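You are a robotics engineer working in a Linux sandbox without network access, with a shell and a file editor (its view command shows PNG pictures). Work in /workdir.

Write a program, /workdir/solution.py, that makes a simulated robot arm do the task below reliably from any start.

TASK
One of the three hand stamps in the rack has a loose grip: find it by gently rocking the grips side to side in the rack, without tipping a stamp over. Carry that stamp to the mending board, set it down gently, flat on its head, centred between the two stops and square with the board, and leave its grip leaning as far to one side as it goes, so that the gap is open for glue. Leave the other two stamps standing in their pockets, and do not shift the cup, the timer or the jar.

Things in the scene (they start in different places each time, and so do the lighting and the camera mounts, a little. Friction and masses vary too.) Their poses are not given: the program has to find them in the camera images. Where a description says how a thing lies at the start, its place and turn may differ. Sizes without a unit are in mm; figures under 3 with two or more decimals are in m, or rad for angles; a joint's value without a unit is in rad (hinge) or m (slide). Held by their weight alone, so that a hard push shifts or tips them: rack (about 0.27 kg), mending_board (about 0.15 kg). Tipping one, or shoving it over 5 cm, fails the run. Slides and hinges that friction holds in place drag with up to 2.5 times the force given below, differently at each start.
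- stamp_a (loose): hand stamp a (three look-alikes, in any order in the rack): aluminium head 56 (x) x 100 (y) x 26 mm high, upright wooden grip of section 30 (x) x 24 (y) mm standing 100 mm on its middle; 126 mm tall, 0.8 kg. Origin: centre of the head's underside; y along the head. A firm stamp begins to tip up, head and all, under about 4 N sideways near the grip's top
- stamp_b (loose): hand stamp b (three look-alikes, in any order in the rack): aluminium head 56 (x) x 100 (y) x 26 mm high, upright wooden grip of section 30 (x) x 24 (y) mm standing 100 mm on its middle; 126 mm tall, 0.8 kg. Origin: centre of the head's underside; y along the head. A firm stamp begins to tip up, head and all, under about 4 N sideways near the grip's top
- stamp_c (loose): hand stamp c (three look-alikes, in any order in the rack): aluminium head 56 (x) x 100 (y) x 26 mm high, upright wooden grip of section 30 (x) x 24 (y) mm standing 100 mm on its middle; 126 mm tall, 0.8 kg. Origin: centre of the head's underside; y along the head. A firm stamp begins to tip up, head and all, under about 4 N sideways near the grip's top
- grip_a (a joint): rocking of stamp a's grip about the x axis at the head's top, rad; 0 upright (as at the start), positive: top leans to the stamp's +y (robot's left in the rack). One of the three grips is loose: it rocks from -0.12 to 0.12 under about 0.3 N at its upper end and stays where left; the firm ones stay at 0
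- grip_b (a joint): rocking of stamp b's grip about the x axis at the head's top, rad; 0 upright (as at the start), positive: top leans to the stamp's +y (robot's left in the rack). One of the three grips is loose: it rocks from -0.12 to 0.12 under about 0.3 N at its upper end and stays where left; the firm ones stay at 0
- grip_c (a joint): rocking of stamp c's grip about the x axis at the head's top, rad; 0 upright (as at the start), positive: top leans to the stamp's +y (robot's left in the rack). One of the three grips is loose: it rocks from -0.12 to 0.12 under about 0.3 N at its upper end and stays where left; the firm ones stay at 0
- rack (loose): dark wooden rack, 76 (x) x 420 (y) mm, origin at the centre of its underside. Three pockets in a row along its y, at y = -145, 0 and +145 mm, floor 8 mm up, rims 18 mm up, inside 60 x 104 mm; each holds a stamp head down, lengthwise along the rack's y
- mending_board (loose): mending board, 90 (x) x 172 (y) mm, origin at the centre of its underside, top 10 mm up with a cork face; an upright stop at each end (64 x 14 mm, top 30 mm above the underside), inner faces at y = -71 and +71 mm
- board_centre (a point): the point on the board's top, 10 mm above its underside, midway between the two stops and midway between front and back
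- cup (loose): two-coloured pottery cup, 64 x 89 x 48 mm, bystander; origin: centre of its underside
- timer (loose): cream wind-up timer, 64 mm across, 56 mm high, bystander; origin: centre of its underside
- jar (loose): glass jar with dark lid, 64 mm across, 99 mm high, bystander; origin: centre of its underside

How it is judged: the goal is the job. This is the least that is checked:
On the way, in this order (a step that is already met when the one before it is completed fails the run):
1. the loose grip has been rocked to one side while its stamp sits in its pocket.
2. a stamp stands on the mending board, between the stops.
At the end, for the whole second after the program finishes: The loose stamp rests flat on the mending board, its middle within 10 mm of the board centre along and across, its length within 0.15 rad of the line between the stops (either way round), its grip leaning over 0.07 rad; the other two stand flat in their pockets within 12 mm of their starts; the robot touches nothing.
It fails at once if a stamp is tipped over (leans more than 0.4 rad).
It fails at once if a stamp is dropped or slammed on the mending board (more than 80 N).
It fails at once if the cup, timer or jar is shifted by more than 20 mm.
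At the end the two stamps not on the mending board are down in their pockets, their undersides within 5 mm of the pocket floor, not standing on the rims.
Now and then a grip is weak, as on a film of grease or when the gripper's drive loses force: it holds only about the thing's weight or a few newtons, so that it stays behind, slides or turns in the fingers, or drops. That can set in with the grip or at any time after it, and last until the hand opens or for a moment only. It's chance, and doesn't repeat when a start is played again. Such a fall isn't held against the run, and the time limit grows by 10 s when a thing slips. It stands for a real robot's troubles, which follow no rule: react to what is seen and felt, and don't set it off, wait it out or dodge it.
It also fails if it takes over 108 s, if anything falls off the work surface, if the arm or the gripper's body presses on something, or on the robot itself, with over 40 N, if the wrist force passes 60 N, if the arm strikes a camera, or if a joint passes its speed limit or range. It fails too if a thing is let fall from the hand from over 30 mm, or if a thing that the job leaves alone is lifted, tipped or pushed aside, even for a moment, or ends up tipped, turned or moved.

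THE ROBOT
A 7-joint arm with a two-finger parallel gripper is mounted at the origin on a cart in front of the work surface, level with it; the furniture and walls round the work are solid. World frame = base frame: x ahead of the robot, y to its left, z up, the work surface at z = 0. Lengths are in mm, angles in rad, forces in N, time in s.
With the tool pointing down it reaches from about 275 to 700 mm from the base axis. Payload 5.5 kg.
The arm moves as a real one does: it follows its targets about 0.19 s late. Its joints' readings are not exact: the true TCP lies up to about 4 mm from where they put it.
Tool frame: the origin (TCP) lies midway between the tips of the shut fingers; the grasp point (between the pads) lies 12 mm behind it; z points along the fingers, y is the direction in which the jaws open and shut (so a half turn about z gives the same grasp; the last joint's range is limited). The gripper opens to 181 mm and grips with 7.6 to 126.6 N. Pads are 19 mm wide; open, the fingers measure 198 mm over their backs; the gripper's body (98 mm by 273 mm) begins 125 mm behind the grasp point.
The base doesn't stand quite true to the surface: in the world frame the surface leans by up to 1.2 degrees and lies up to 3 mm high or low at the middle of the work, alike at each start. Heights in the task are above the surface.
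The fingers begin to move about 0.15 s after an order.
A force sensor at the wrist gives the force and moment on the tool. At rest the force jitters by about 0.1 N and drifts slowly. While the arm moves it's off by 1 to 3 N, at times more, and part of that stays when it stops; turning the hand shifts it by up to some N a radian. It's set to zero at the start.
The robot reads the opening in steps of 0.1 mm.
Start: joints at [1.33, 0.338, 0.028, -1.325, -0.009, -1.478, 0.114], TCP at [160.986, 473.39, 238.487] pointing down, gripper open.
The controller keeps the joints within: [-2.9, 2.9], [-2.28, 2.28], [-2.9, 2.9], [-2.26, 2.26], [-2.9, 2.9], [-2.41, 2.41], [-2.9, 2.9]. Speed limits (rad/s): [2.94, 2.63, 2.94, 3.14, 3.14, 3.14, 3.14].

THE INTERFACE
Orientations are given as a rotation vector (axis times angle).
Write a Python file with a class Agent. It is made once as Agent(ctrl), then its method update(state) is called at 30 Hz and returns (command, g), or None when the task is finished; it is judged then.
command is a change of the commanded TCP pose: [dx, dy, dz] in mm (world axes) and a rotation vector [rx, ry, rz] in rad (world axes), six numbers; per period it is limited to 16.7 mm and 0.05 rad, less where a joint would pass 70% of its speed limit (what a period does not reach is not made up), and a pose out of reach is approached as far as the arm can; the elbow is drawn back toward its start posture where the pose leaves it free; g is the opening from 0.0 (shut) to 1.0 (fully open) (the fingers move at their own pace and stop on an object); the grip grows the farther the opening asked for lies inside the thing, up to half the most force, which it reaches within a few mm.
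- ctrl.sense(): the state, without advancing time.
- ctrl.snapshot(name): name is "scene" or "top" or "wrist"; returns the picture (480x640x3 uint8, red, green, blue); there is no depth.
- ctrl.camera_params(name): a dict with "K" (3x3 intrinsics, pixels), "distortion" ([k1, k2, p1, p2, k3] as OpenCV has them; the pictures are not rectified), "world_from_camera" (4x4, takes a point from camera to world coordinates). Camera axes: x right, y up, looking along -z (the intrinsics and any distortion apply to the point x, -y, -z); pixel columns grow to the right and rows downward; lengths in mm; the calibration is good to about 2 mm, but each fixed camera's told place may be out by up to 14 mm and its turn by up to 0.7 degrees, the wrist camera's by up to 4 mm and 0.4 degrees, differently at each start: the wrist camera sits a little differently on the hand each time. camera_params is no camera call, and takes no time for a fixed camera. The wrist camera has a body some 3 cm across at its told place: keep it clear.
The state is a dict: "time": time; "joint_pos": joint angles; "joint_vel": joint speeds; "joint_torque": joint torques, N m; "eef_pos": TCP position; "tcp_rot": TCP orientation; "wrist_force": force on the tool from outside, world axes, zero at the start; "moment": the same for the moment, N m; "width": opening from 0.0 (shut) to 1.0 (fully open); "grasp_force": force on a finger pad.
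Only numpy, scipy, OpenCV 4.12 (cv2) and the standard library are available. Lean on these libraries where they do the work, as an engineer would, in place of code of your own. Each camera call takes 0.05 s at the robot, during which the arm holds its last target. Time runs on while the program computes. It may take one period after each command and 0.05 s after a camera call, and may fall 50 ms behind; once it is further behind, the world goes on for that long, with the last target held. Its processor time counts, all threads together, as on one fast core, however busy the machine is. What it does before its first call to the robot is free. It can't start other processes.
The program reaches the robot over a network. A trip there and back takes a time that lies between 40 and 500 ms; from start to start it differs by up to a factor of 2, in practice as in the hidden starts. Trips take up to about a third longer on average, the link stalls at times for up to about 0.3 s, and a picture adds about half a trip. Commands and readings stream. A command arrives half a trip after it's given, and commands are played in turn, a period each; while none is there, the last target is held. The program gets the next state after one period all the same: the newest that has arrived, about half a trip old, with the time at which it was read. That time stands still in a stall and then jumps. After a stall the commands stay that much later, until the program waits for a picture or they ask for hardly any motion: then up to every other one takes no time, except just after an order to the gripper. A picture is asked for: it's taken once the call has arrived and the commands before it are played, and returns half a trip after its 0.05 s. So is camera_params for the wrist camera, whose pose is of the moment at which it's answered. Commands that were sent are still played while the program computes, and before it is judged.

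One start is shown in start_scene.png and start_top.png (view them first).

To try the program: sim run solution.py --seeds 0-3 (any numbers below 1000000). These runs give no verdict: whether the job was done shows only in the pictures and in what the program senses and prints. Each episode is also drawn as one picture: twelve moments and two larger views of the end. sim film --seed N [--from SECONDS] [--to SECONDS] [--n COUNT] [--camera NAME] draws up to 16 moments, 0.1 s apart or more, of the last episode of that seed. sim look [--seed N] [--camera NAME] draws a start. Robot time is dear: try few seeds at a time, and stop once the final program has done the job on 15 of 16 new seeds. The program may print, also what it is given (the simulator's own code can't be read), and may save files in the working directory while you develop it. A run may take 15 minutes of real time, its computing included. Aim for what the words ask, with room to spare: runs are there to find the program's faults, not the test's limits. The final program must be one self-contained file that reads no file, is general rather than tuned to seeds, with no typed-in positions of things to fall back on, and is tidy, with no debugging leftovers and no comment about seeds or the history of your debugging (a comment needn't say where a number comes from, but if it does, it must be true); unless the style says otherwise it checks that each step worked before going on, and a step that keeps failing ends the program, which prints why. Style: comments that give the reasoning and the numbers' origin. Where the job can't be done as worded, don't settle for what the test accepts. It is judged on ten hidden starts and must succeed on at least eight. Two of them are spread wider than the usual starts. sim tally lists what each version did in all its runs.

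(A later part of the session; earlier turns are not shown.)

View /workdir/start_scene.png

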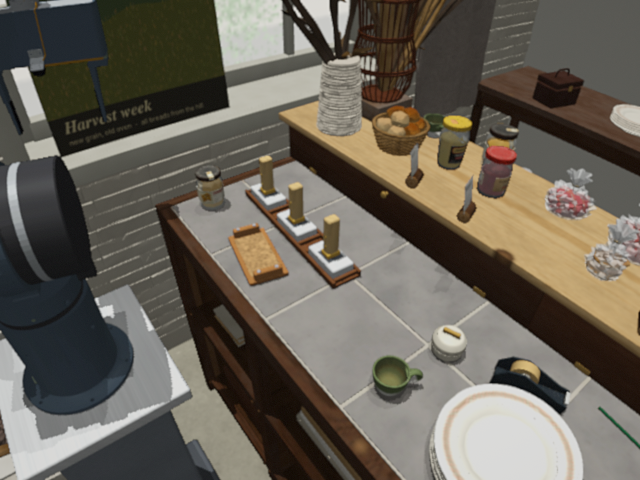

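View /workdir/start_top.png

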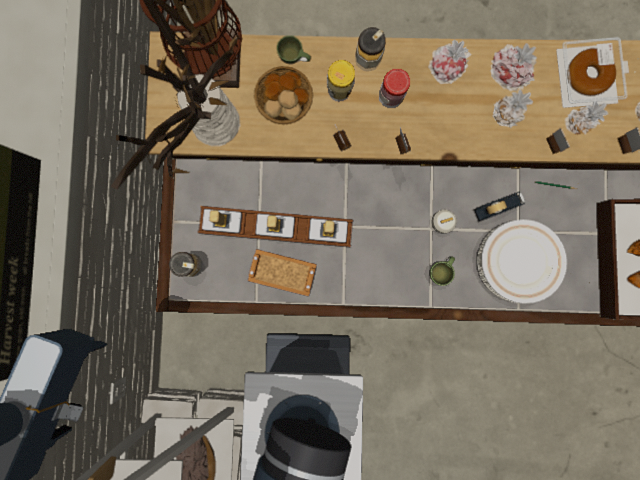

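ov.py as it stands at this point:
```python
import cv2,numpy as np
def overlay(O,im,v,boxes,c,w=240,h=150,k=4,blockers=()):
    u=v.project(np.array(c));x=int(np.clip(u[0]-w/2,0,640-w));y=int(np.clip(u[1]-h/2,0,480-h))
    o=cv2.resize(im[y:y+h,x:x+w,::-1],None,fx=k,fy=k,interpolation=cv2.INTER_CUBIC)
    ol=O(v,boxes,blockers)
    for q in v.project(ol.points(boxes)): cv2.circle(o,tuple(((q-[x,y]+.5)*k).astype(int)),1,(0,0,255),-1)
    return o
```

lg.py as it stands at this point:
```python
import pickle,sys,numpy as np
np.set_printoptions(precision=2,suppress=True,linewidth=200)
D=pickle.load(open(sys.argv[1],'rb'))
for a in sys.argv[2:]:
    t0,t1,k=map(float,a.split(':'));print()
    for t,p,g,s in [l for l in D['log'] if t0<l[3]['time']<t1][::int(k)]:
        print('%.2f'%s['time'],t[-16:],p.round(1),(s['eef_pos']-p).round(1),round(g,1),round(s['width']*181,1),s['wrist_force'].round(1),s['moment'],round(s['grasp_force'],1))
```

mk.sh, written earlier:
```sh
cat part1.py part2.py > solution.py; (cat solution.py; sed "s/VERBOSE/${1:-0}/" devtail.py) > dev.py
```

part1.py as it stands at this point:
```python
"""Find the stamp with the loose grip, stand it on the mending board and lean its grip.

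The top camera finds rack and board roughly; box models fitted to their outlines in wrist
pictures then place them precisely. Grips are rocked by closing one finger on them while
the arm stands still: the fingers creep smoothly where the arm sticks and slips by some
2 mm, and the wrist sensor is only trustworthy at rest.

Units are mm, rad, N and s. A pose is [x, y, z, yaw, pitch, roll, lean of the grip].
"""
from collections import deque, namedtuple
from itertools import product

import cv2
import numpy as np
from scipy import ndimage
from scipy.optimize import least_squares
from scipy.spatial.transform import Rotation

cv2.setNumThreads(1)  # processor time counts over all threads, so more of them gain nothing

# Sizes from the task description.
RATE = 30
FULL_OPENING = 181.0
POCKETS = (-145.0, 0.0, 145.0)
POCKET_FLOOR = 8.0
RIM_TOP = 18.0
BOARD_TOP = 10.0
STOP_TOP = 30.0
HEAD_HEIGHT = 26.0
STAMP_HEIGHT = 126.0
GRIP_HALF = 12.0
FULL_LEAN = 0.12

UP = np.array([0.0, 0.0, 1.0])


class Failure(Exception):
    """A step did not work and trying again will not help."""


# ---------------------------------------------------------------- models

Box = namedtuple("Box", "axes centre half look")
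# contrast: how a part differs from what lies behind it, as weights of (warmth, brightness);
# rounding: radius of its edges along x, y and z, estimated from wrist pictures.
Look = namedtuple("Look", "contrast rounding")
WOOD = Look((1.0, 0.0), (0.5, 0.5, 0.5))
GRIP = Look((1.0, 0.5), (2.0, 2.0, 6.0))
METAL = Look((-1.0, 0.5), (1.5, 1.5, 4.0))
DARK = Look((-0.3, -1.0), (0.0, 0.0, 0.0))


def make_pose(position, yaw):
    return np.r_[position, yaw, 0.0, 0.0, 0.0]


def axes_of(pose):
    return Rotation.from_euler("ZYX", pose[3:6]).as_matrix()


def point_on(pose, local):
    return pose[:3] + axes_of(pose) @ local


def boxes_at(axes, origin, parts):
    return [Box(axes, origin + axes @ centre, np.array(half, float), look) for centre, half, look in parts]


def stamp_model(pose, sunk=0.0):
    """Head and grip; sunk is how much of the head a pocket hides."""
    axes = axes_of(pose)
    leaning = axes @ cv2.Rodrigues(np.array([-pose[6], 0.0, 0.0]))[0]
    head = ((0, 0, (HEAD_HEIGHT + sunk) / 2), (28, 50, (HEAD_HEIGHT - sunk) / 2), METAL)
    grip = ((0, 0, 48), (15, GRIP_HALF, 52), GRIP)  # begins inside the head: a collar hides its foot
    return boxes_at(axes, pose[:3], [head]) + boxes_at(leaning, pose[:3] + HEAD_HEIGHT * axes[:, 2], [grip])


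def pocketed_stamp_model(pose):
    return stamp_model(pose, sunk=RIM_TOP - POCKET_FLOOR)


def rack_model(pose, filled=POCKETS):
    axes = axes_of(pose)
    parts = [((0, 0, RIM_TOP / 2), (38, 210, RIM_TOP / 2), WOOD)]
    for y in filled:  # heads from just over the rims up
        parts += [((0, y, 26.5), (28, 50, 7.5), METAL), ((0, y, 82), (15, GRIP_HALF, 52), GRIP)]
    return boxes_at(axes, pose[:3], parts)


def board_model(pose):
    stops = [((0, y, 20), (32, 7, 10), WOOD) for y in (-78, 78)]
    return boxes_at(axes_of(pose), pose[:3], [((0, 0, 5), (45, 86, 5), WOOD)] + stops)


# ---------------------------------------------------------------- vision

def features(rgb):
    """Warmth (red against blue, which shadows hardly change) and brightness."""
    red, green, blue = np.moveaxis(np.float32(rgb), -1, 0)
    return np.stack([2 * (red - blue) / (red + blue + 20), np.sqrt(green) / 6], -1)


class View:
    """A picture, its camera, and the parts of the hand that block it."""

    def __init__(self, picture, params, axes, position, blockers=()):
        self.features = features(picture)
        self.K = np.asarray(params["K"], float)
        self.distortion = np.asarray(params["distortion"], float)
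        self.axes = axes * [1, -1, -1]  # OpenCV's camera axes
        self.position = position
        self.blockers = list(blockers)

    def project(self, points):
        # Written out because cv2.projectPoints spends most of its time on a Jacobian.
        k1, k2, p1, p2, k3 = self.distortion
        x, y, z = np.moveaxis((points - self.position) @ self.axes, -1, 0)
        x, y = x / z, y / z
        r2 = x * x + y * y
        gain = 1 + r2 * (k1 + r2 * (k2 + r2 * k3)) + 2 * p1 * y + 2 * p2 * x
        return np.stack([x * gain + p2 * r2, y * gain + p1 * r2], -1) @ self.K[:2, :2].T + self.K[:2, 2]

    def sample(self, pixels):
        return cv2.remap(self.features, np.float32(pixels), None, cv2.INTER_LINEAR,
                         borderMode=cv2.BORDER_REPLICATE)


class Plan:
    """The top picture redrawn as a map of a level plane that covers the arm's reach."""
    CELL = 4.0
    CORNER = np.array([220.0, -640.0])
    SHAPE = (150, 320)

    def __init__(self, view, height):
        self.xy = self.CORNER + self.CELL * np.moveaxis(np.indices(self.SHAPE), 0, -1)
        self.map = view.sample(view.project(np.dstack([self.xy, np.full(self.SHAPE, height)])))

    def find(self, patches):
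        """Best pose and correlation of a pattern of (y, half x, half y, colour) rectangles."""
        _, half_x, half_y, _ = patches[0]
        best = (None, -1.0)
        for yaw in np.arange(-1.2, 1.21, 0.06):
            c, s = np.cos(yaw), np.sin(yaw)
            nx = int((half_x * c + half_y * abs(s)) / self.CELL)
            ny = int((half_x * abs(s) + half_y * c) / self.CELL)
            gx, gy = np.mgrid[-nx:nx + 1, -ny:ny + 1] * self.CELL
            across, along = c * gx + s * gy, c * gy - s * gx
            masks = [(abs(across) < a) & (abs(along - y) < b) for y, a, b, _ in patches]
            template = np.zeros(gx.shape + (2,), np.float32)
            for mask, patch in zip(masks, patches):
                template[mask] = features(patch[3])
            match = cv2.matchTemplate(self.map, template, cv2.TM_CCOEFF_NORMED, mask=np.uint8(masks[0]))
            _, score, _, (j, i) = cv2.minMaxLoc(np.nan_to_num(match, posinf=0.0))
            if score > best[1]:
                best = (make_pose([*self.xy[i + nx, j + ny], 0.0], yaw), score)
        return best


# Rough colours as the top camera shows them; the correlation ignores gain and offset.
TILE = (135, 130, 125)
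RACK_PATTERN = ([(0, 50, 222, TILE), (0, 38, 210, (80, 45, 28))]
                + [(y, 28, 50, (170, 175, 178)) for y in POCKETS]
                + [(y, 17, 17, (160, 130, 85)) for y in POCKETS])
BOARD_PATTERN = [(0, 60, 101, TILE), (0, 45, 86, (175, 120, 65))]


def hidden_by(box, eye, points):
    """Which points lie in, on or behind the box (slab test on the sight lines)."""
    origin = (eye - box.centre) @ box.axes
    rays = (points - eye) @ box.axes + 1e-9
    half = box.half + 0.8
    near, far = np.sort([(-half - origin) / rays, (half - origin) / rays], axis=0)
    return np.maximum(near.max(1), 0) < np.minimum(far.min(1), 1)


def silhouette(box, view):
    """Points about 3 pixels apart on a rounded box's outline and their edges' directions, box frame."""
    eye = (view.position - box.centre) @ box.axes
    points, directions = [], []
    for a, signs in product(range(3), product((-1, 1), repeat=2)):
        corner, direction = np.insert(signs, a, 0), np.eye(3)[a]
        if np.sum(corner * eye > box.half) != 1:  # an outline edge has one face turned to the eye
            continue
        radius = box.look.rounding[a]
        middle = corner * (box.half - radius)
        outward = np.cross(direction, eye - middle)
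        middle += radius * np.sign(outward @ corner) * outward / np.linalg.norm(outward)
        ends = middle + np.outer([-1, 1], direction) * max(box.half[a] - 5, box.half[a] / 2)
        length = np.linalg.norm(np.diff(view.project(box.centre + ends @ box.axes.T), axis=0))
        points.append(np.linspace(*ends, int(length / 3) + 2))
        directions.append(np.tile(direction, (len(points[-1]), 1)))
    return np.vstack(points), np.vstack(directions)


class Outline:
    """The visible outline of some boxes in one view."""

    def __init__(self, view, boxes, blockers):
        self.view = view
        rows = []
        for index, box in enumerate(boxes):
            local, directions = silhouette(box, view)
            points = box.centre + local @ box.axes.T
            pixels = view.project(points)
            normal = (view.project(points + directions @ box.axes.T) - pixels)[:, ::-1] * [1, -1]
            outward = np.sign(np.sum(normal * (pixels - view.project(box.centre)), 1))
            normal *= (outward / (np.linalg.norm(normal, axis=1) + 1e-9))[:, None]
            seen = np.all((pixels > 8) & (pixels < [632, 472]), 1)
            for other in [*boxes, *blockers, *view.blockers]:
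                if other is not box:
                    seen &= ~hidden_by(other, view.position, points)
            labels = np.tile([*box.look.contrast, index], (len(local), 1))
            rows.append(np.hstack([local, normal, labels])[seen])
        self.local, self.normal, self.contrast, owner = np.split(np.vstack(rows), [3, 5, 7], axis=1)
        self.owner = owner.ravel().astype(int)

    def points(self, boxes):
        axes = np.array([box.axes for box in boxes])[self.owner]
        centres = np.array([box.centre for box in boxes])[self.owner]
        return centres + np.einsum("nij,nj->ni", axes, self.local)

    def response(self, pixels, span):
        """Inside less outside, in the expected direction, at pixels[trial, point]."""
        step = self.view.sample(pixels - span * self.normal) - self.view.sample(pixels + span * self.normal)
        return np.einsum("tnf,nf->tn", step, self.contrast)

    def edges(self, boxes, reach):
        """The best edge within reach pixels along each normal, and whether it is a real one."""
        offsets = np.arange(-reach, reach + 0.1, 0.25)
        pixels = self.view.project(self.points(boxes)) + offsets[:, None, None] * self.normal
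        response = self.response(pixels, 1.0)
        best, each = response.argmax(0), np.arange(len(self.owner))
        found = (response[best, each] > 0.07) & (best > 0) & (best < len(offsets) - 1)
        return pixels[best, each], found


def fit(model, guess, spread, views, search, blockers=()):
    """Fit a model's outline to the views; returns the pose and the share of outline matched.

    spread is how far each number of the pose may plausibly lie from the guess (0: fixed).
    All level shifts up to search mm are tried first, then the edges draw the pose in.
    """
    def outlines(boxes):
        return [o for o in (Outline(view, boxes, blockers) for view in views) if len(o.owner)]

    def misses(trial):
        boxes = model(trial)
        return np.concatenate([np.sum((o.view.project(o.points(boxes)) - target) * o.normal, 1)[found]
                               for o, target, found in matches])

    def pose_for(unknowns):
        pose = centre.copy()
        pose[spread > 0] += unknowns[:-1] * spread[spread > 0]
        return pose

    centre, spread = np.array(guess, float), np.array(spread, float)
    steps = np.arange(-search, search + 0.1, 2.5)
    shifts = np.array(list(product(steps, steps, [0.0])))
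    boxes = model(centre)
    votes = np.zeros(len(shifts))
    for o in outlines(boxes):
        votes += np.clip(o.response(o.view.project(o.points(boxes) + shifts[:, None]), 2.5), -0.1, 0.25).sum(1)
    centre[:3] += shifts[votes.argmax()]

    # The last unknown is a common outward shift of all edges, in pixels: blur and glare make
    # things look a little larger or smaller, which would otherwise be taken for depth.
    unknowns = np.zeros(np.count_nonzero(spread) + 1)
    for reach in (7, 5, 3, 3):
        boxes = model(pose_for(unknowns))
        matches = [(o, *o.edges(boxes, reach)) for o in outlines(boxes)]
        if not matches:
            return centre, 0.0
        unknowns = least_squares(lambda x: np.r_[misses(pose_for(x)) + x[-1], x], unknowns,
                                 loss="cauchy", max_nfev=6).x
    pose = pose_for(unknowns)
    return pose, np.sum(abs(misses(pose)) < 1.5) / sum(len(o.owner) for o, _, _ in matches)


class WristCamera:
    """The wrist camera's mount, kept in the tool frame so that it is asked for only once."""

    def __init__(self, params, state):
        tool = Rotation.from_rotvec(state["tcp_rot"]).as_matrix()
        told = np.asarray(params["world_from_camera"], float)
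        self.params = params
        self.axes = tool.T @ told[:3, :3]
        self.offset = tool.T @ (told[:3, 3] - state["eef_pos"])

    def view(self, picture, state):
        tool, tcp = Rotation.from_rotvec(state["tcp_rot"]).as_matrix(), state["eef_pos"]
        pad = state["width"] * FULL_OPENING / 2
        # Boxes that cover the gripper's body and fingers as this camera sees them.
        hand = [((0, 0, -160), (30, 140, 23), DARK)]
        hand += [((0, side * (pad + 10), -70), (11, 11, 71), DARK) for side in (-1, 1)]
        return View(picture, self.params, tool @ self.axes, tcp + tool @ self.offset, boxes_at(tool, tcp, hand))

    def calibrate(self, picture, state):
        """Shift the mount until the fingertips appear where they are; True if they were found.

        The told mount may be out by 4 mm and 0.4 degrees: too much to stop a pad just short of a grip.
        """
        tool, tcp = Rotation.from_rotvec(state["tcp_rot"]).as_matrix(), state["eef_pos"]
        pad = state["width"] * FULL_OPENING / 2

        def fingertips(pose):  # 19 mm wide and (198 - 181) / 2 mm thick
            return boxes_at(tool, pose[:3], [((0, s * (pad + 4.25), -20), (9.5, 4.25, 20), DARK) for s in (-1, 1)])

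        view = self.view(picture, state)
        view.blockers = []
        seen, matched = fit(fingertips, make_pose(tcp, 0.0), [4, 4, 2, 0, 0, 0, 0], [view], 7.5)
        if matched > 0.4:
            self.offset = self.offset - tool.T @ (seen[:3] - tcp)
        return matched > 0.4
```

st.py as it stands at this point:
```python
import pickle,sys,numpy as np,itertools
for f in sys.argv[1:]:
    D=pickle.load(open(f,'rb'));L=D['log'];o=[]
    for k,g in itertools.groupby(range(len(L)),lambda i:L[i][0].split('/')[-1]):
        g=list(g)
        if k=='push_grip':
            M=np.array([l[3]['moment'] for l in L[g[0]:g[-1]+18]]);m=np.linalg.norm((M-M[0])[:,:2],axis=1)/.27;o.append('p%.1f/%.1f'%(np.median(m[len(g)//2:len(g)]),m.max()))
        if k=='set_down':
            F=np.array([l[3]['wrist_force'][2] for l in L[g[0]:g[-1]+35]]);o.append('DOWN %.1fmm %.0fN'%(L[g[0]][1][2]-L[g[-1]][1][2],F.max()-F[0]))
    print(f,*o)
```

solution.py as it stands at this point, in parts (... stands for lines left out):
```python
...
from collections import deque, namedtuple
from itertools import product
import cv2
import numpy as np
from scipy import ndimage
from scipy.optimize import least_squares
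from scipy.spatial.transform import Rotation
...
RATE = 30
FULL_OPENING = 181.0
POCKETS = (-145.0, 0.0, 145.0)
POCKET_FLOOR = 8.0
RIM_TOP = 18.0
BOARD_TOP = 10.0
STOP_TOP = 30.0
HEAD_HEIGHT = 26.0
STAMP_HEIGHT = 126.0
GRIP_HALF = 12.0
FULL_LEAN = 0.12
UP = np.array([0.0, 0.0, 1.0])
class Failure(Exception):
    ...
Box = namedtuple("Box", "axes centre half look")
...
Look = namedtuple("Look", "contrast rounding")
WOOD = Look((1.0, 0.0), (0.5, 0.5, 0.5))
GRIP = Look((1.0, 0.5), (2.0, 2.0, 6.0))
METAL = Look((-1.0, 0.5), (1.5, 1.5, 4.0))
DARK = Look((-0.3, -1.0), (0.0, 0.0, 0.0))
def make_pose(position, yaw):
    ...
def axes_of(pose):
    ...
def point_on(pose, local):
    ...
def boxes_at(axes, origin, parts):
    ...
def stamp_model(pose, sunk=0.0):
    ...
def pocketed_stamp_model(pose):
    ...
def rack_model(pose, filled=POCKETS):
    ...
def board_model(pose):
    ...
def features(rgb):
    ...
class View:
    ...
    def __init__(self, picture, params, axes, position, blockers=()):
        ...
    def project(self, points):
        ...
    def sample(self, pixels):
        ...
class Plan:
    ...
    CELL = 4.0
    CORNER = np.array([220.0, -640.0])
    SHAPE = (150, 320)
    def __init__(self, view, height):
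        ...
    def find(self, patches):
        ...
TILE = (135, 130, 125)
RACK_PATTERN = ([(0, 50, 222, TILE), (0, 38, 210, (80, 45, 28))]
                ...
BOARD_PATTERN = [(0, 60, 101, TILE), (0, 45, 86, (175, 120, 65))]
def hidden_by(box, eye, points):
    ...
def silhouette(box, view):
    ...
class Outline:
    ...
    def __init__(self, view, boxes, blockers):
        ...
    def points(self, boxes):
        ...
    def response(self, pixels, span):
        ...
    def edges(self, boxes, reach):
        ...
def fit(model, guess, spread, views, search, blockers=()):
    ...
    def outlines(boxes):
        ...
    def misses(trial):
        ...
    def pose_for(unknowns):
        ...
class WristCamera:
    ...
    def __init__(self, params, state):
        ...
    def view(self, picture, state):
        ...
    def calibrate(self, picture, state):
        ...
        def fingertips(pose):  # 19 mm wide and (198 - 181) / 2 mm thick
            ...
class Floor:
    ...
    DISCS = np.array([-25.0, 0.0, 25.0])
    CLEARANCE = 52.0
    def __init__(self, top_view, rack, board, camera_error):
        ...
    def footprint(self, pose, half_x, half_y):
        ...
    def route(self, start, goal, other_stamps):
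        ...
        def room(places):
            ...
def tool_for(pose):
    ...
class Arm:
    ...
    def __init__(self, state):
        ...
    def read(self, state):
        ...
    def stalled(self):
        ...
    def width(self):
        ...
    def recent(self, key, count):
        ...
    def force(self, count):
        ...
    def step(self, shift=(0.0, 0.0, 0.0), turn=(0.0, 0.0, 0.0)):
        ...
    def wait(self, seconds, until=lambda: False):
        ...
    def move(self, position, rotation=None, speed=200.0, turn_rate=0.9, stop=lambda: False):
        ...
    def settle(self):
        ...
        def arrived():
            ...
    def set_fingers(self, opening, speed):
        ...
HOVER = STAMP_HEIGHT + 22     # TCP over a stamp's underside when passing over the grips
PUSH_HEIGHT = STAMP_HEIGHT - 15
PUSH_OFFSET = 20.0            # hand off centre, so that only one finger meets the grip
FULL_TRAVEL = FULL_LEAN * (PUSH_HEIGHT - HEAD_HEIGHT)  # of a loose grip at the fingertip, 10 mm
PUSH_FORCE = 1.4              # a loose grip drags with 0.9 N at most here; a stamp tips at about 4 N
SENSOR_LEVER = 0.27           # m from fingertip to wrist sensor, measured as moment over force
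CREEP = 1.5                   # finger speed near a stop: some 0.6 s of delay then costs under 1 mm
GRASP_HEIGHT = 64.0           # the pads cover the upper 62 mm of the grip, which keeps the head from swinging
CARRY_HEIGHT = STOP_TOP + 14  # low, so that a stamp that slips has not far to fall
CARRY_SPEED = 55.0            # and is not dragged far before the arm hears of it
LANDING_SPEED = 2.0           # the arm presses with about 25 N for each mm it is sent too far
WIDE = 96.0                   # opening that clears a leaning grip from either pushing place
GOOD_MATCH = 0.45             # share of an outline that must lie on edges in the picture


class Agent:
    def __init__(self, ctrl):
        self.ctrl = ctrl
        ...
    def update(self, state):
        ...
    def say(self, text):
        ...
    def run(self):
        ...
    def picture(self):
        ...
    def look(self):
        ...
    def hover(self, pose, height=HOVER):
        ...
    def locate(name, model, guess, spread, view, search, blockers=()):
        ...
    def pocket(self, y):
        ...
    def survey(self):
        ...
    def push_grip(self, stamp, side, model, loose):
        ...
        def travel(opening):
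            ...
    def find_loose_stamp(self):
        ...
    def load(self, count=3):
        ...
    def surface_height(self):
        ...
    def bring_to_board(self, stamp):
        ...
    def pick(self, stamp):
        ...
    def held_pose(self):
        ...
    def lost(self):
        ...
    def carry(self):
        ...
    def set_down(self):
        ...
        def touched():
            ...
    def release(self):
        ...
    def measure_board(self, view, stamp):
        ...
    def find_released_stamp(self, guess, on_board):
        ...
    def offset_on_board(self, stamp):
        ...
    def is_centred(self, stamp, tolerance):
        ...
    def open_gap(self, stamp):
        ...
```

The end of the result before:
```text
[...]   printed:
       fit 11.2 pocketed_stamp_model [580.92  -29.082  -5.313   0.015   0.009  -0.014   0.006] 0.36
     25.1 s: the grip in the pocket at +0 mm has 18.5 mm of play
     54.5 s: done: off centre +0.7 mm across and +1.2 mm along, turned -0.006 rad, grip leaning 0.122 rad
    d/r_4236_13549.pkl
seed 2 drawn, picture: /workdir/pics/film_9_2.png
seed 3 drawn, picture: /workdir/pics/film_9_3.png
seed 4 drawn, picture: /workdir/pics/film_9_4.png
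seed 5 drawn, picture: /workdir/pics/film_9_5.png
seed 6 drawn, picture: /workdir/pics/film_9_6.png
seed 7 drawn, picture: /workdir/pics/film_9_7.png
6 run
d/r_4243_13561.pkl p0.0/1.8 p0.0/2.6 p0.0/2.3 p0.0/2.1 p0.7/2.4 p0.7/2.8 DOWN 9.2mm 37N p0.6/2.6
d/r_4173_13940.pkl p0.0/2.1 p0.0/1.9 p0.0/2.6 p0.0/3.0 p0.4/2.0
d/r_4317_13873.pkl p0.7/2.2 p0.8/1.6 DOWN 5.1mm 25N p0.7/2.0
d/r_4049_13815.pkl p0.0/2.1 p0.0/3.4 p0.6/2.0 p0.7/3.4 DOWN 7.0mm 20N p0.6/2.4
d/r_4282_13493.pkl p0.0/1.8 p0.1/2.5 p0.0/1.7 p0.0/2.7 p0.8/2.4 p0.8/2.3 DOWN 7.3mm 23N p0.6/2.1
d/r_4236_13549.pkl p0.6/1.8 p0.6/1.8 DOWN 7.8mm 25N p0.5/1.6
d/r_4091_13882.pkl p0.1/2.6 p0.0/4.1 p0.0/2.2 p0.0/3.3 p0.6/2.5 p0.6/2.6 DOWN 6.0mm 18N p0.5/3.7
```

```bash
cd /workdir; cat > vf.py <<'E'
import sys,pickle
import solution as S
from solution import *
from ov import overlay
np.set_printoptions(precision=3,suppress=True,linewidth=200)
def load(f):
    D=pickle.load(open(f,'rb'));c=WristCamera.__new__(WristCamera);c.params,c.axes,c.offset=D['cam'];return D,c
if __name__=='__main__':
    rows=[]
    for f in sys.argv[2:]:
        D,c=load(f)
        for t,n,g,(p,m),ks in D['fits']:
            if m<float(sys.argv[1]) and n!='fingertips':
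                im,st=D['pics'][ks[0]];v=c.view(im,st);M=getattr(S,n);print(f,t,n,g,p,m,st['time'],st['eef_pos'],st['width']*181)
                rows.append(np.hstack([overlay(Outline,im,v,M(q),q[:3]+[0,0,50],k=3) for q in (g,p)]))
    cv2.imwrite('m.png',np.vstack(rows[:4]))
E
python3 vf.py 0.5 d/r_4173_13940.pkl d/r_4049_13815.pkl d/r_4236_13549.pkl; python3 lg.py d/r_4173_13940.pkl 44.6:47:3
```

View /workdir/m.png

```text
d/r_4173_13940.pkl 46.2417 pocketed_stamp_model [600.959 170.316  -0.038  -0.15    0.003  -0.009   0.12 ] [599.477 170.859  -7.792  -0.142   0.003  -0.009   0.148] 0.25203252032520324 46.8583 [598.527 151.864 111.609] 95.97784229152842
d/r_4173_13940.pkl 46.2417 pocketed_stamp_model [599.477 170.859  -7.792  -0.142   0.003  -0.009   0.148] [599.006 170.879  -9.655  -0.143   0.003  -0.009   0.079] 0.14754098360655737 46.8583 [598.527 151.864 111.609] 95.97784229152842
d/r_4049_13815.pkl 34.5083 pocketed_stamp_model [ 458.874 -140.869    0.45    -0.453    0.005   -0.012   -0.12 ] [ 458.584 -140.496   -3.736   -0.453    0.005   -0.012   -0.092] 0.34108527131782945 34.8917 [ 460.187 -138.69    64.782] 95.97784229152842
d/r_4236_13549.pkl 11.175 pocketed_stamp_model [577.797 -28.248  -8.546   0.013   0.009  -0.014   0.   ] [580.92  -29.082  -5.313   0.015   0.009  -0.014   0.006] 0.3643410852713178 11.8333 [578.682  -6.388 102.564] 95.97784229152842

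44.61 p/push_grip/wait [604.4 191.  110.8] [0.3 0.6 0.5] 96.0 43.5 [-2.3 -3.1 -1.3] [-0.39 -0.01 -0.02] 0.7
44.77 p/push_grip/move [604.4 190.9 110.8] [0.3 0.7 0.5] 96.0 48.1 [-2.1 -1.4  0. ] [ 0.   -0.03 -0.03] 0.0
44.86 p/push_grip/move [603.9 188.1 110.8] [0.7 3.6 0.5] 96.0 63.6 [-2.5 -1.2 -0.2] [ 0.04 -0.03 -0.03] 0.0
44.96 p/push_grip/move [602.6 179.1 110.9] [ 2.1 12.6  0.4] 96.0 84.8 [-2.5 -1.1 -0. ] [ 0.03 -0.03 -0.03] 0.0
45.02 p/push_grip/move [600.8 167.3 111. ] [ 3.9 24.4  0.3] 96.0 93.3 [-2.4 -1.1 -0.3] [ 0.02 -0.03 -0.03] 0.0
45.16 p/push_grip/move [599.2 156.7 111.1] [ 5.5 35.   0.2] 96.0 95.9 [-2.4 -0.8 -0.1] [ 0.05 -0.02 -0.04] 0.0
45.27 p/push_grip/move [598.5 151.9 111.1] [ 6.3 39.2  0.2] 96.0 96.0 [-2.7 -1.3  0. ] [ 0.01 -0.02 -0.03] 0.0
45.36 look/settle/wait [598.4 151.5 111.1] [ 6.4 39.6  0.2] 96.0 96.0 [-2.5 -1.   0.1] [ 0.02 -0.02 -0.04] 0.0
45.48 look/settle/wait [598.4 151.5 111.1] [ 6.2 39.5  0.2] 96.0 96.0 [-2.8 -0.1 -0.1] [ 0.12 -0.02 -0.03] 0.0
45.49 look/settle/wait [598.4 151.5 111.1] [ 6.1 39.3  0.2] 96.0 96.0 [-2.1  0.1 -0.1] [ 0.17 -0.08 -0.03] 0.0
45.67 look/settle/wait [598.4 151.5 111.1] [ 2.6 23.8 -1.4] 96.0 96.0 [-2.8 -1.4 -0.5] [ 0.05 -0.   -0.03] 0.0
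45.74 look/settle/wait [598.4 151.5 111.1] [ 1.8 15.3 -0.4] 96.0 96.0 [-2.4 -2.2 -1.2] [-0.03 -0.   -0.02] 0.0
45.88 look/settle/wait [598.4 151.5 111.1] [1.3 3.3 1.6] 96.0 96.0 [-2.6 -2.2  0.5] [-0.08 -0.02 -0.03] 0.0
45.98 look/settle/wait [598.4 151.5 111.1] [1.  0.8 1.6] 96.0 96.0 [-2.1 -1.6  0. ] [-0.02 -0.02 -0.02] 0.0
46.02 look/settle/wait [598.4 151.5 111.1] [0.7 0.7 1.2] 96.0 96.0 [-2.4 -1.3 -0.1] [ 0.01 -0.02 -0.02] 0.0
46.15 look/settle/wait [598.4 151.5 111.1] [0.4 0.7 0.7] 96.0 96.0 [-2.  -1.3  0.1] [ 0.02 -0.02 -0.03] 0.0
```

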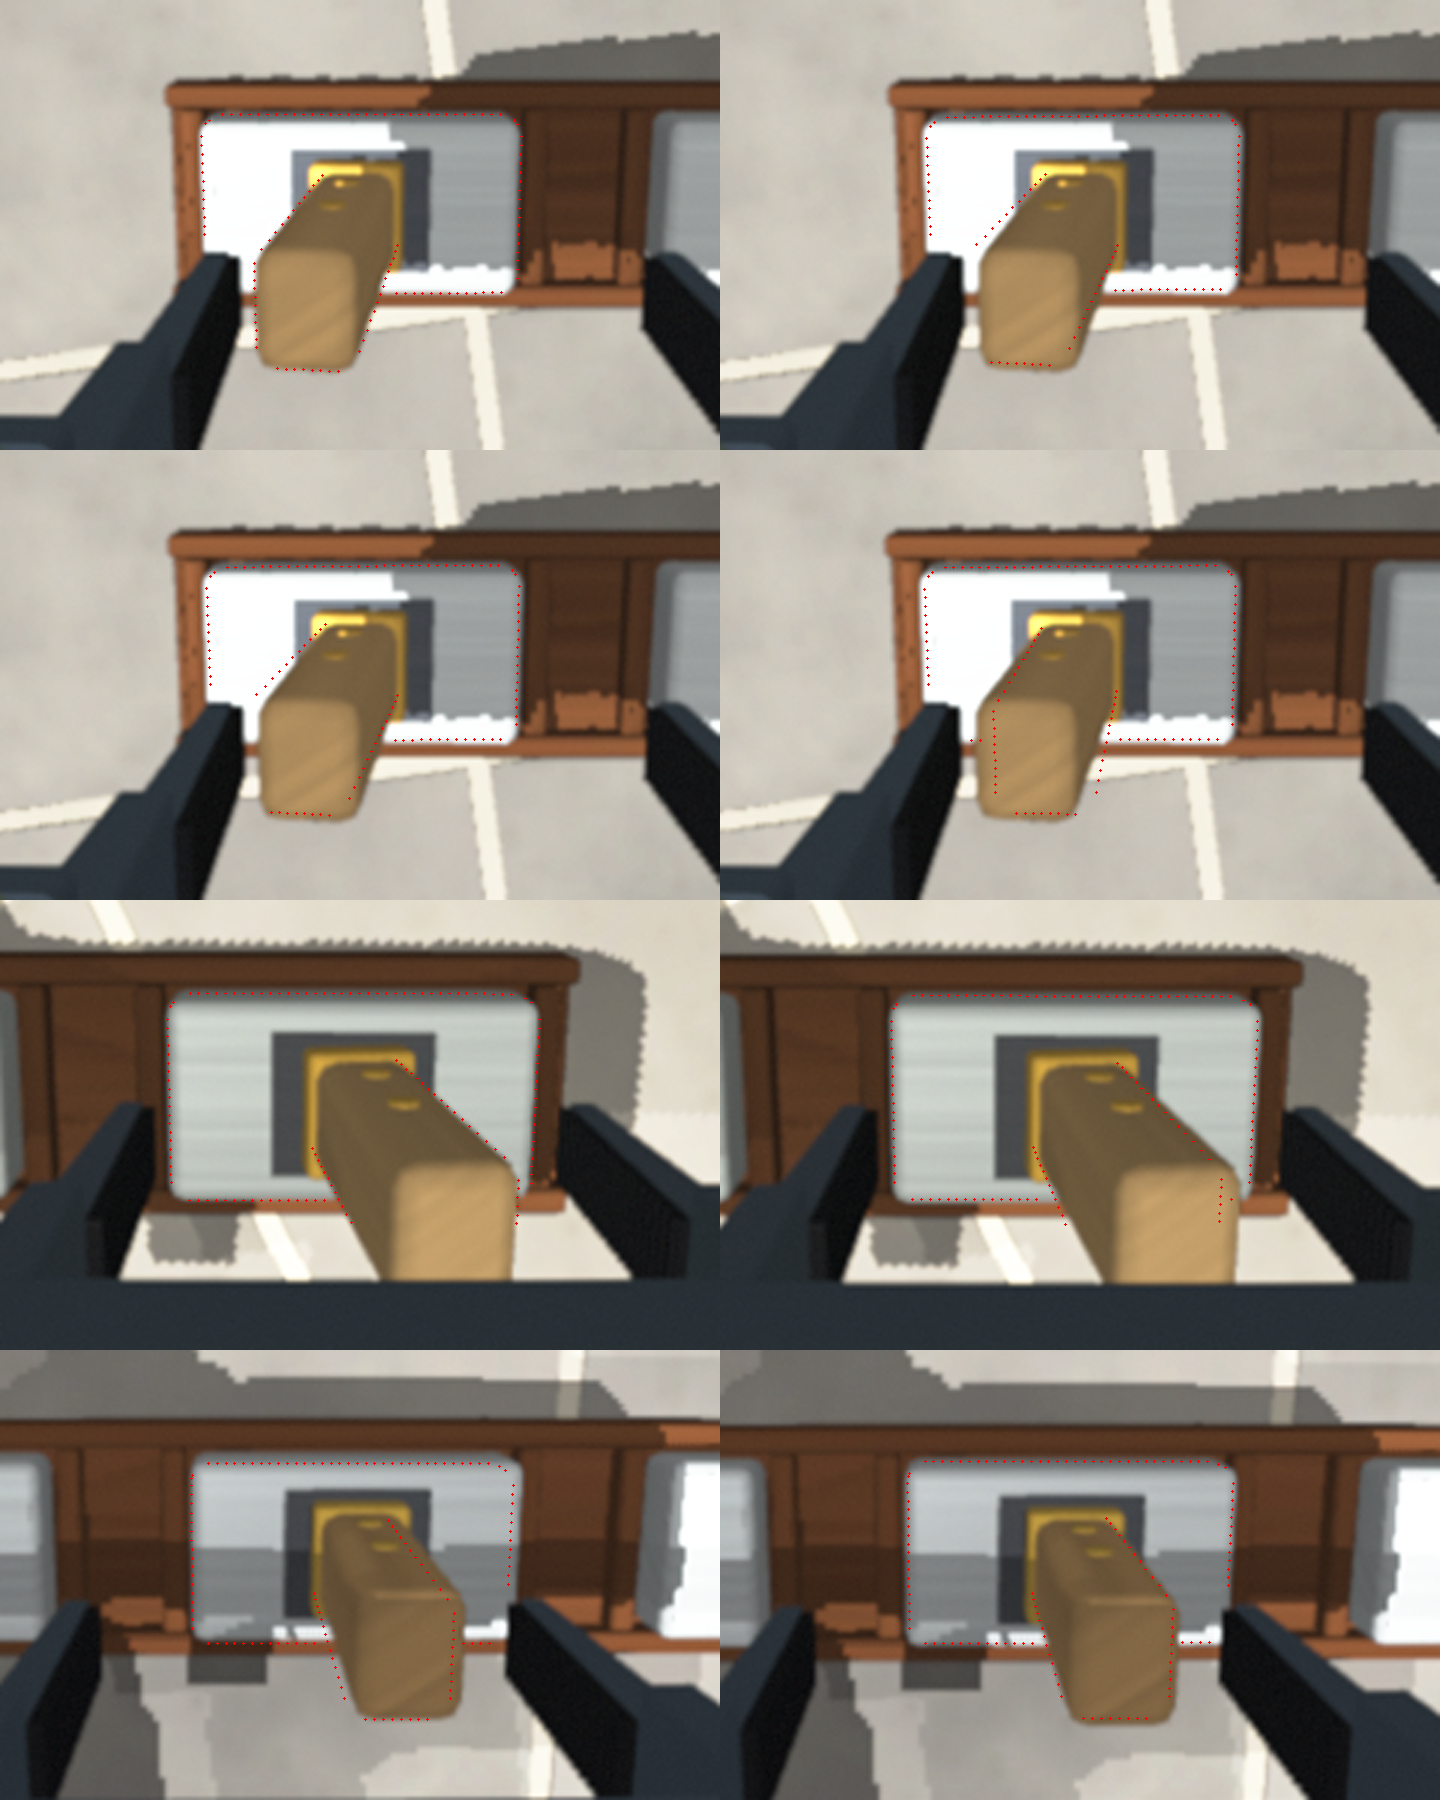

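```bash
cd /workdir; cat > ev.py <<'E'
from vf import *
import glob,collections
SP={'rack_model':([10,10,8,.05,.01,.01,0],40),'board_model':([5,5,8,.03,0,0,0],40),'pocketed_stamp_model':([4,4,2,.03,0,0,.04],7.5),'stamp_model':([4,4,3,.03,0,0,.06],7.5)}
for f in sorted(glob.glob('d/r_*'))[:12]:
    D,c=load(f);o=collections.defaultdict(list);seen=set()
    for t,n,g,(p,m),ks in D['fits']:
        if n in SP and (n,ks[0]) not in seen:
            if g[6]==0.03: continue
            seen.add((n,ks[0]));v=c.view(*D['pics'][ks[0]])
            p,m=fit(getattr(S,n),g,SP[n][0],[v],SP[n][1],stamp_model(last) if n=='board_model' and t>20 else ());last=p
            o[n].append('%.0f,%.2f(%d)'%(p[2],p[6],m*100) if 'stamp' in n else '%.0f(%d)'%(p[2],m*100))
    print(f,'B',*o['board_model'],'R',*o['rack_model'],'\n    P',*o['pocketed_stamp_model'],'\n    S',*o['stamp_model'])
E
python3 ev.py; python3 - <<'E'
s=open('part1.py').read()
def rep(a,b):
    global s
    assert s.count(a)==1,a
    s=s.replace(a,b)
rep("GRIP = Look((1.0, 0.5)","GRIP = Look((1.0, 0.1)")
rep("METAL = Look((-1.0, 0.5)","METAL = Look((-1.0, 0.4)")
rep("        self.features = features(picture)\n","        self.picture = np.float32(picture)\n")
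rep("cv2.remap(self.features,","cv2.remap(self.picture,")
rep("self.map = view.sample(view.project(np.dstack([self.xy, np.full(self.SHAPE, height)])))","self.map = features(view.sample(view.project(np.dstack([self.xy, np.full(self.SHAPE, height)]))))")
a=s.index('    def response(');b=s.index('def fit(')
s=s[:a]+'''    def step_across(self, pixels, span):
        """At pixels[trial, point]: the step of the expected kind across the outline, and the colour step."""
        inside, outside = (self.view.sample(pixels + side * span * self.normal) for side in (-1, 1))
        expected = np.einsum("tnf,nf->tn", features(inside) - features(outside), self.contrast)
        return expected, np.linalg.norm(inside - outside, axis=-1)

    def edges(self, boxes, reach):
        """The best edge within reach pixels along each normal, and whether it is a real one."""
        offsets = np.arange(-reach, reach + 0.1, 0.25)
        pixels = self.view.project(self.points(boxes)) + offsets[:, None, None] * self.normal
        expected, colour = self.step_across(pixels, 0.75)
        # Warmth picks the edge, but being a ratio it peaks on the dark side: plain colour places it.
        rough = offsets[expected.argmax(0)]
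        best = np.argmax(colour * (abs(offsets[:, None] - rough) <= 1.25), axis=0)
        return pixels[best, np.arange(len(best))], (expected.max(0) > 0.06) & (abs(rough) < reach)


'''+s[b:]
rep("        votes += np.clip(o.response(o.view.project(o.points(boxes) + shifts[:, None]), 2.5), -0.1, 0.25).sum(1)",
"        expected, _ = o.step_across(o.view.project(o.points(boxes) + shifts[:, None]), 2.5)\n        votes += np.clip(expected, -0.1, 0.25).sum(1)  # clipped, so that many edges outvote a few strong ones")
a=s.index('    # The last unknown');b=s.index('    for reach in (7')
s=s[:a]+"    unknowns = np.zeros(np.count_nonzero(spread))  # in units of their spread\n"+s[b:]
rep("unknowns[:-1] *","unknowns *")
rep("""misses(pose_for(x)) + x[-1], x], unknowns,
                                 loss""","misses(pose_for(x)), x], unknowns, loss")
open('part1.py','w').write(s)
E
sh mk.sh; echo; python3 ev.py
```

```text
d/r_4049_13815.pkl B -10(96) -11(93) -13(95) -11(95) R -9(75) 
    P -1,0.01(84) 2,-0.01(89) -1,0.01(86) 0,0.10(87) -4,-0.09(34) 
    S 35,-0.01(92) -0,0.01(82) 2,0.00(82) 0,0.11(83)
d/r_4091_13882.pkl B -7(95) -9(91) -8(95) -8(95) R -7(77) 
    P 1,0.01(88) 2,-0.00(93) 2,0.01(85) 4,-0.00(93) 3,0.01(85) 1,0.10(90) -2,-0.11(80) 
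    S 38,-0.04(95) 7,0.00(79) 11,0.01(65) 10,0.12(70)
d/r_4173_13940.pkl B -4(94) R -7(73) 
    P -2,0.01(82) 1,-0.01(85) -4,0.01(78) -3,-0.01(74) -5,0.01(81) -8,0.15(25) 
    S
d/r_4236_13549.pkl B -7(95) -8(90) -9(95) -9(95) R -17(64) 
    P -5,0.01(36) -2,0.12(80) -1,-0.11(84) 
    S 45,-0.09(93) 1,0.01(84) 3,0.01(85) 2,0.12(88)
d/r_4243_13561.pkl B -4(93) -5(90) -6(96) -5(95) R -11(84) 
    P -2,0.01(92) 1,0.00(93) 1,0.01(93) 3,0.00(94) -2,0.01(92) -1,0.12(93) -1,-0.11(92) 
    S 42,-0.04(93) 6,-0.00(83) 9,0.00(82) 11,0.12(73)
d/r_4282_13493.pkl B -5(97) -5(91) -3(94) -6(95) R -16(81) 
    P -6,0.00(83) -2,-0.00(92) -7,0.01(75) -2,-0.00(93) -2,0.01(89) -6,0.13(79) -1,-0.11(87) 
    S 46,-0.03(94) 4,0.01(82) 4,0.01(85) 6,0.11(87)
d/r_4317_13873.pkl B -7(96) -7(94) -7(97) -8(98) R -5(72) 
    P -0,0.01(89) 4,0.11(93) 2,-0.10(91) 
    S 40,-0.03(93) 1,0.00(90) 5,0.00(89) 3,0.12(91)

d/r_4049_13815.pkl B -10(96) -9(93) -9(95) -10(94) R -9(87) 
    P 3,-0.00(92) 2,-0.01(87) 2,-0.00(89) 2,0.10(90) 1,-0.11(89) 
    S 33,-0.00(92) -4,0.00(86) -1,0.00(83) -2,0.13(85)
d/r_4091_13882.pkl B -9(96) -10(91) -9(95) -9(95) R -8(86) 
    P 4,0.00(90) 2,-0.01(86) 2,0.00(90) 2,-0.01(85) 1,0.01(85) 2,0.11(89) 1,-0.11(88) 
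    S 35,-0.02(96) -6,-0.00(79) -1,0.00(85) -3,0.12(75)
d/r_4173_13940.pkl B -7(95) R -8(89) 
    P 3,0.01(91) 2,-0.00(90) 4,0.00(93) 3,-0.00(90) 1,0.00(91) 1,0.11(93) 
    S
d/r_4236_13549.pkl B -9(96) -9(91) -9(95) -9(95) R -9(89) 
    P 3,-0.00(91) 2,0.11(90) 1,-0.12(91) 
    S 45,0.00(93) -2,0.00(88) 1,0.01(88) -1,0.12(88)
d/r_4243_13561.pkl B -5(94) -6(91) -6(95) -6(93) R -9(90) 
    P 3,0.01(93) 1,0.01(91) 3,0.01(92) 2,0.01(93) 2,0.01(91) 0,0.12(93) 0,-0.10(91) 
    S 41,-0.05(95) -6,0.00(86) 2,0.01(88) -2,0.12(75)
d/r_4282_13493.pkl B -8(95) -7(89) -8(94) -8(96) R -9(89) 
    P -3,-0.00(90) -3,-0.00(90) 1,-0.00(93) -0,-0.01(88) -2,-0.00(90) -4,0.12(91) -1,-0.11(87) 
    S 44,-0.08(93) -6,-0.01(90) 0,0.01(87) -2,0.12(84)
d/r_4317_13873.pkl B -8(96) -8(93) -8(95) -9(97) R -5(87) 
    P 5,0.01(91) 5,0.11(92) 4,-0.11(90) 
    S 38,-0.02(96) 2,-0.00(90) 3,0.00(90) 2,0.12(91)
```

```bash
cd /workdir; sed -i 's/^WIDE = 96.0  /WIDE = 104.0 /' part2.py; sed -i "s/for l in L\[g\[0\]:g\[-1\]+18\]\]/for l in L[g[0]:g[-1]+25] if l[0].endswith(('push_grip','push_grip\/wait'))]/" st.py; sh mk.sh 0; sim run dev.py --seeds 8-15 | grep -v drawn; python3 st.py $(ls -tr d/r_* | tail -8)
```

```text
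seed 8: ran (77.08 s, 1.98 s of it while the program computed)
  peaks (forces smoothed over 0.04 s; joint_speed as a share of its limit): {'wrist_N': 21.78, 'joint_speed': 0.22}
  printed:
     20.5 s: the grip in the pocket at +0 mm has -0.5 mm of play
     31.1 s: the grip in the pocket at -145 mm has 0.1 mm of play
     48.2 s: the grip in the pocket at +145 mm has 18.9 mm of play
     75.5 s: done: off centre -0.3 mm across and +0.3 mm along, turned -0.002 rad, grip leaning 0.128 rad
    d/r_4036_13812.pkl
seed 9: ran (53.58 s, 2.27 s of it while the program computed)
  peaks (forces smoothed over 0.04 s; joint_speed as a share of its limit): {'wrist_N': 16.73, 'joint_speed': 0.26}
  printed:
     25.6 s: the grip in the pocket at +0 mm has 21.3 mm of play
     52.0 s: done: off centre -2.1 mm across and -0.0 mm along, turned +0.011 rad, grip leaning 0.124 rad
    d/r_4075_13838.pkl
seed 10: stopped at 59.07 s: the force at the wrist passed 60 N (59.07 s, 1.32 s of it while the program computed)
  peaks (forces smoothed over 0.04 s; joint_speed as a share of its limit): {'wrist_N': 65.49, 'joint_speed': 0.2}
  printed:
     19.1 s: the grip in the pocket at +0 mm has -0.3 mm of play
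     29.5 s: the grip in the pocket at -145 mm has 0.6 mm of play
     46.6 s: the grip in the pocket at +145 mm has 20.1 mm of play
seed 11: ran (67.03 s, 1.83 s of it while the program computed)
  peaks (forces smoothed over 0.04 s; joint_speed as a share of its limit): {'wrist_N': 25.21, 'joint_speed': 0.25}
  printed:
     21.0 s: the grip in the pocket at +0 mm has -0.4 mm of play
     37.6 s: the grip in the pocket at -145 mm has 19.7 mm of play
     65.4 s: done: off centre -1.9 mm across and +0.0 mm along, turned +0.005 rad, grip leaning 0.122 rad
    d/r_4016_13572.pkl
seed 12: ran (81.92 s, 1.65 s of it while the program computed)
  peaks (forces smoothed over 0.04 s; joint_speed as a share of its limit): {'wrist_N': 13.94, 'joint_speed': 0.29}
  printed:
     21.0 s: the grip in the pocket at +0 mm has 0.4 mm of play
     32.4 s: the grip in the pocket at -145 mm has 1.0 mm of play
     49.9 s: the grip in the pocket at +145 mm has 19.6 mm of play
     80.3 s: done: off centre +0.3 mm across and +0.4 mm along, turned -0.001 rad, grip leaning 0.123 rad
    d/r_4052_13863.pkl
seed 13: ran (56.24 s, 1.95 s of it while the program computed)
  peaks (forces smoothed over 0.04 s; joint_speed as a share of its limit): {'wrist_N': 14.15, 'joint_speed': 0.31}
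  printed:
     27.4 s: the grip in the pocket at +0 mm has 21.2 mm of play
     54.8 s: done: off centre +0.1 mm across and +0.5 mm along, turned -0.001 rad, grip leaning 0.127 rad
    d/r_4286_13694.pkl
seed 14: ran (80.85 s, 2.1 s of it while the program computed)
  peaks (forces smoothed over 0.04 s; joint_speed as a share of its limit): {'wrist_N': 14.95, 'joint_speed': 0.25}
  printed:
     21.4 s: the grip in the pocket at +0 mm has 0.7 mm of play
     32.2 s: the grip in the pocket at -145 mm has 0.6 mm of play
     49.4 s: the grip in the pocket at +145 mm has 20.7 mm of play
     79.3 s: done: off centre +0.6 mm across and +0.8 mm along, turned -0.007 rad, grip leaning 0.122 rad
    d/r_4036_13581.pkl
seed 15: ran (68.05 s, 1.97 s of it while the program computed)
  peaks (forces smoothed over 0.04 s; joint_speed as a share of its limit): {'wrist_N': 13.3, 'joint_speed': 0.22}
  printed:
     20.1 s: the grip in the pocket at +0 mm has 0.1 mm of play
     36.6 s: the grip in the pocket at -145 mm has 19.9 mm of play
     66.4 s: done: off centre -0.3 mm across and +1.5 mm along, turned -0.000 rad, grip leaning 0.123 rad
    d/r_4130_13594.pkl
8 run
d/r_4181_13882.pkl p0.0/1.5 p0.0/2.3 p1.2/1.5 p0.1/2.1 p0.5/1.7 p0.5/0.7
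d/r_4075_13838.pkl p0.6/1.8 p0.7/2.1 DOWN 8.5mm 24N p0.7/2.2
d/r_4016_13572.pkl p0.0/1.9 p0.0/2.9 p0.6/2.0 p0.6/1.7 DOWN 4.2mm 30N p0.7/2.1
d/r_4036_13812.pkl p0.0/1.6 p0.0/2.6 p0.1/1.6 p0.0/1.9 p0.4/1.6 p0.4/2.1 DOWN 5.8mm 30N p0.4/2.0
d/r_4286_13694.pkl p0.4/1.8 p0.5/2.1 DOWN 6.7mm 22N p0.5/2.0
d/r_4052_13863.pkl p0.1/1.4 p0.1/2.2 p0.1/1.5 p0.0/1.7 p0.3/1.9 p0.3/1.8 DOWN 7.0mm 21N p0.4/1.7
d/r_4036_13581.pkl p0.0/1.7 p0.9/2.8 p0.0/2.0 p0.0/1.9 p0.5/2.6 p0.5/2.0 DOWN 7.0mm 22N p0.5/1.9
d/r_4130_13594.pkl p0.0/1.5 p0.0/2.7 p0.7/1.8 p0.7/2.3 DOWN 7.7mm 22N p0.7/1.9
```

```bash
cd /workdir; sim film --seed 10 --from 49 --to 59.1 --n 16 --camera wrist; cp $(ls -t pics/*.png | head -1) m.png;  sim film --seed 10 --from 52 --to 59.1 --n 6 --camera scene; cp $(ls -t pics/*.png | head -1) m2.png; python3 -c "
from vf import *
D,c=load('d/r_4181_13882.pkl')
for f in D['fits']: print(f[0],f[1],f[3])"
```

View /workdir/m.png

View /workdir/m2.png

```text
picture: /workdir/pics/part_0_10.png
picture: /workdir/pics/part_1_10.png
4.425 fingertips (array([409.728, 187.315, 166.05 ,   0.   ,   0.   ,   0.   ,   0.   ]), np.float64(0.7647058823529411))
4.425 board_model (array([408.913, 177.039, -10.099,   0.213,  -0.003,  -0.001,   0.   ]), np.float64(0.9452054794520548))
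7.9583 rack_model (array([590.898, -42.407,  -6.952,  -0.048,  -0.002,  -0.004,   0.   ]), np.float64(0.9067164179104478))
11.3 pocketed_stamp_model (array([591.364, -42.622,   2.942,  -0.045,  -0.002,  -0.004,   0.005]), np.float64(0.9242424242424242))
15.975 pocketed_stamp_model (array([591.136, -41.789,   2.764,  -0.052,  -0.002,  -0.004,  -0.001]), np.float64(0.9259259259259259))
21.9917 pocketed_stamp_model (array([ 584.303, -186.909,    3.814,   -0.046,   -0.002,   -0.004,    0.003]), np.float64(0.9166666666666666))
26.6417 pocketed_stamp_model (array([ 584.534, -185.527,    3.928,   -0.048,   -0.002,   -0.004,   -0.001]), np.float64(0.9037037037037037))
32.9917 pocketed_stamp_model (array([598.029, 102.153,   1.024,  -0.046,  -0.002,  -0.004,   0.004]), np.float64(0.9242424242424242))
41.625 pocketed_stamp_model (array([598.649, 103.351,   2.388,  -0.051,  -0.002,  -0.004,   0.115]), np.float64(0.9435483870967742))
```

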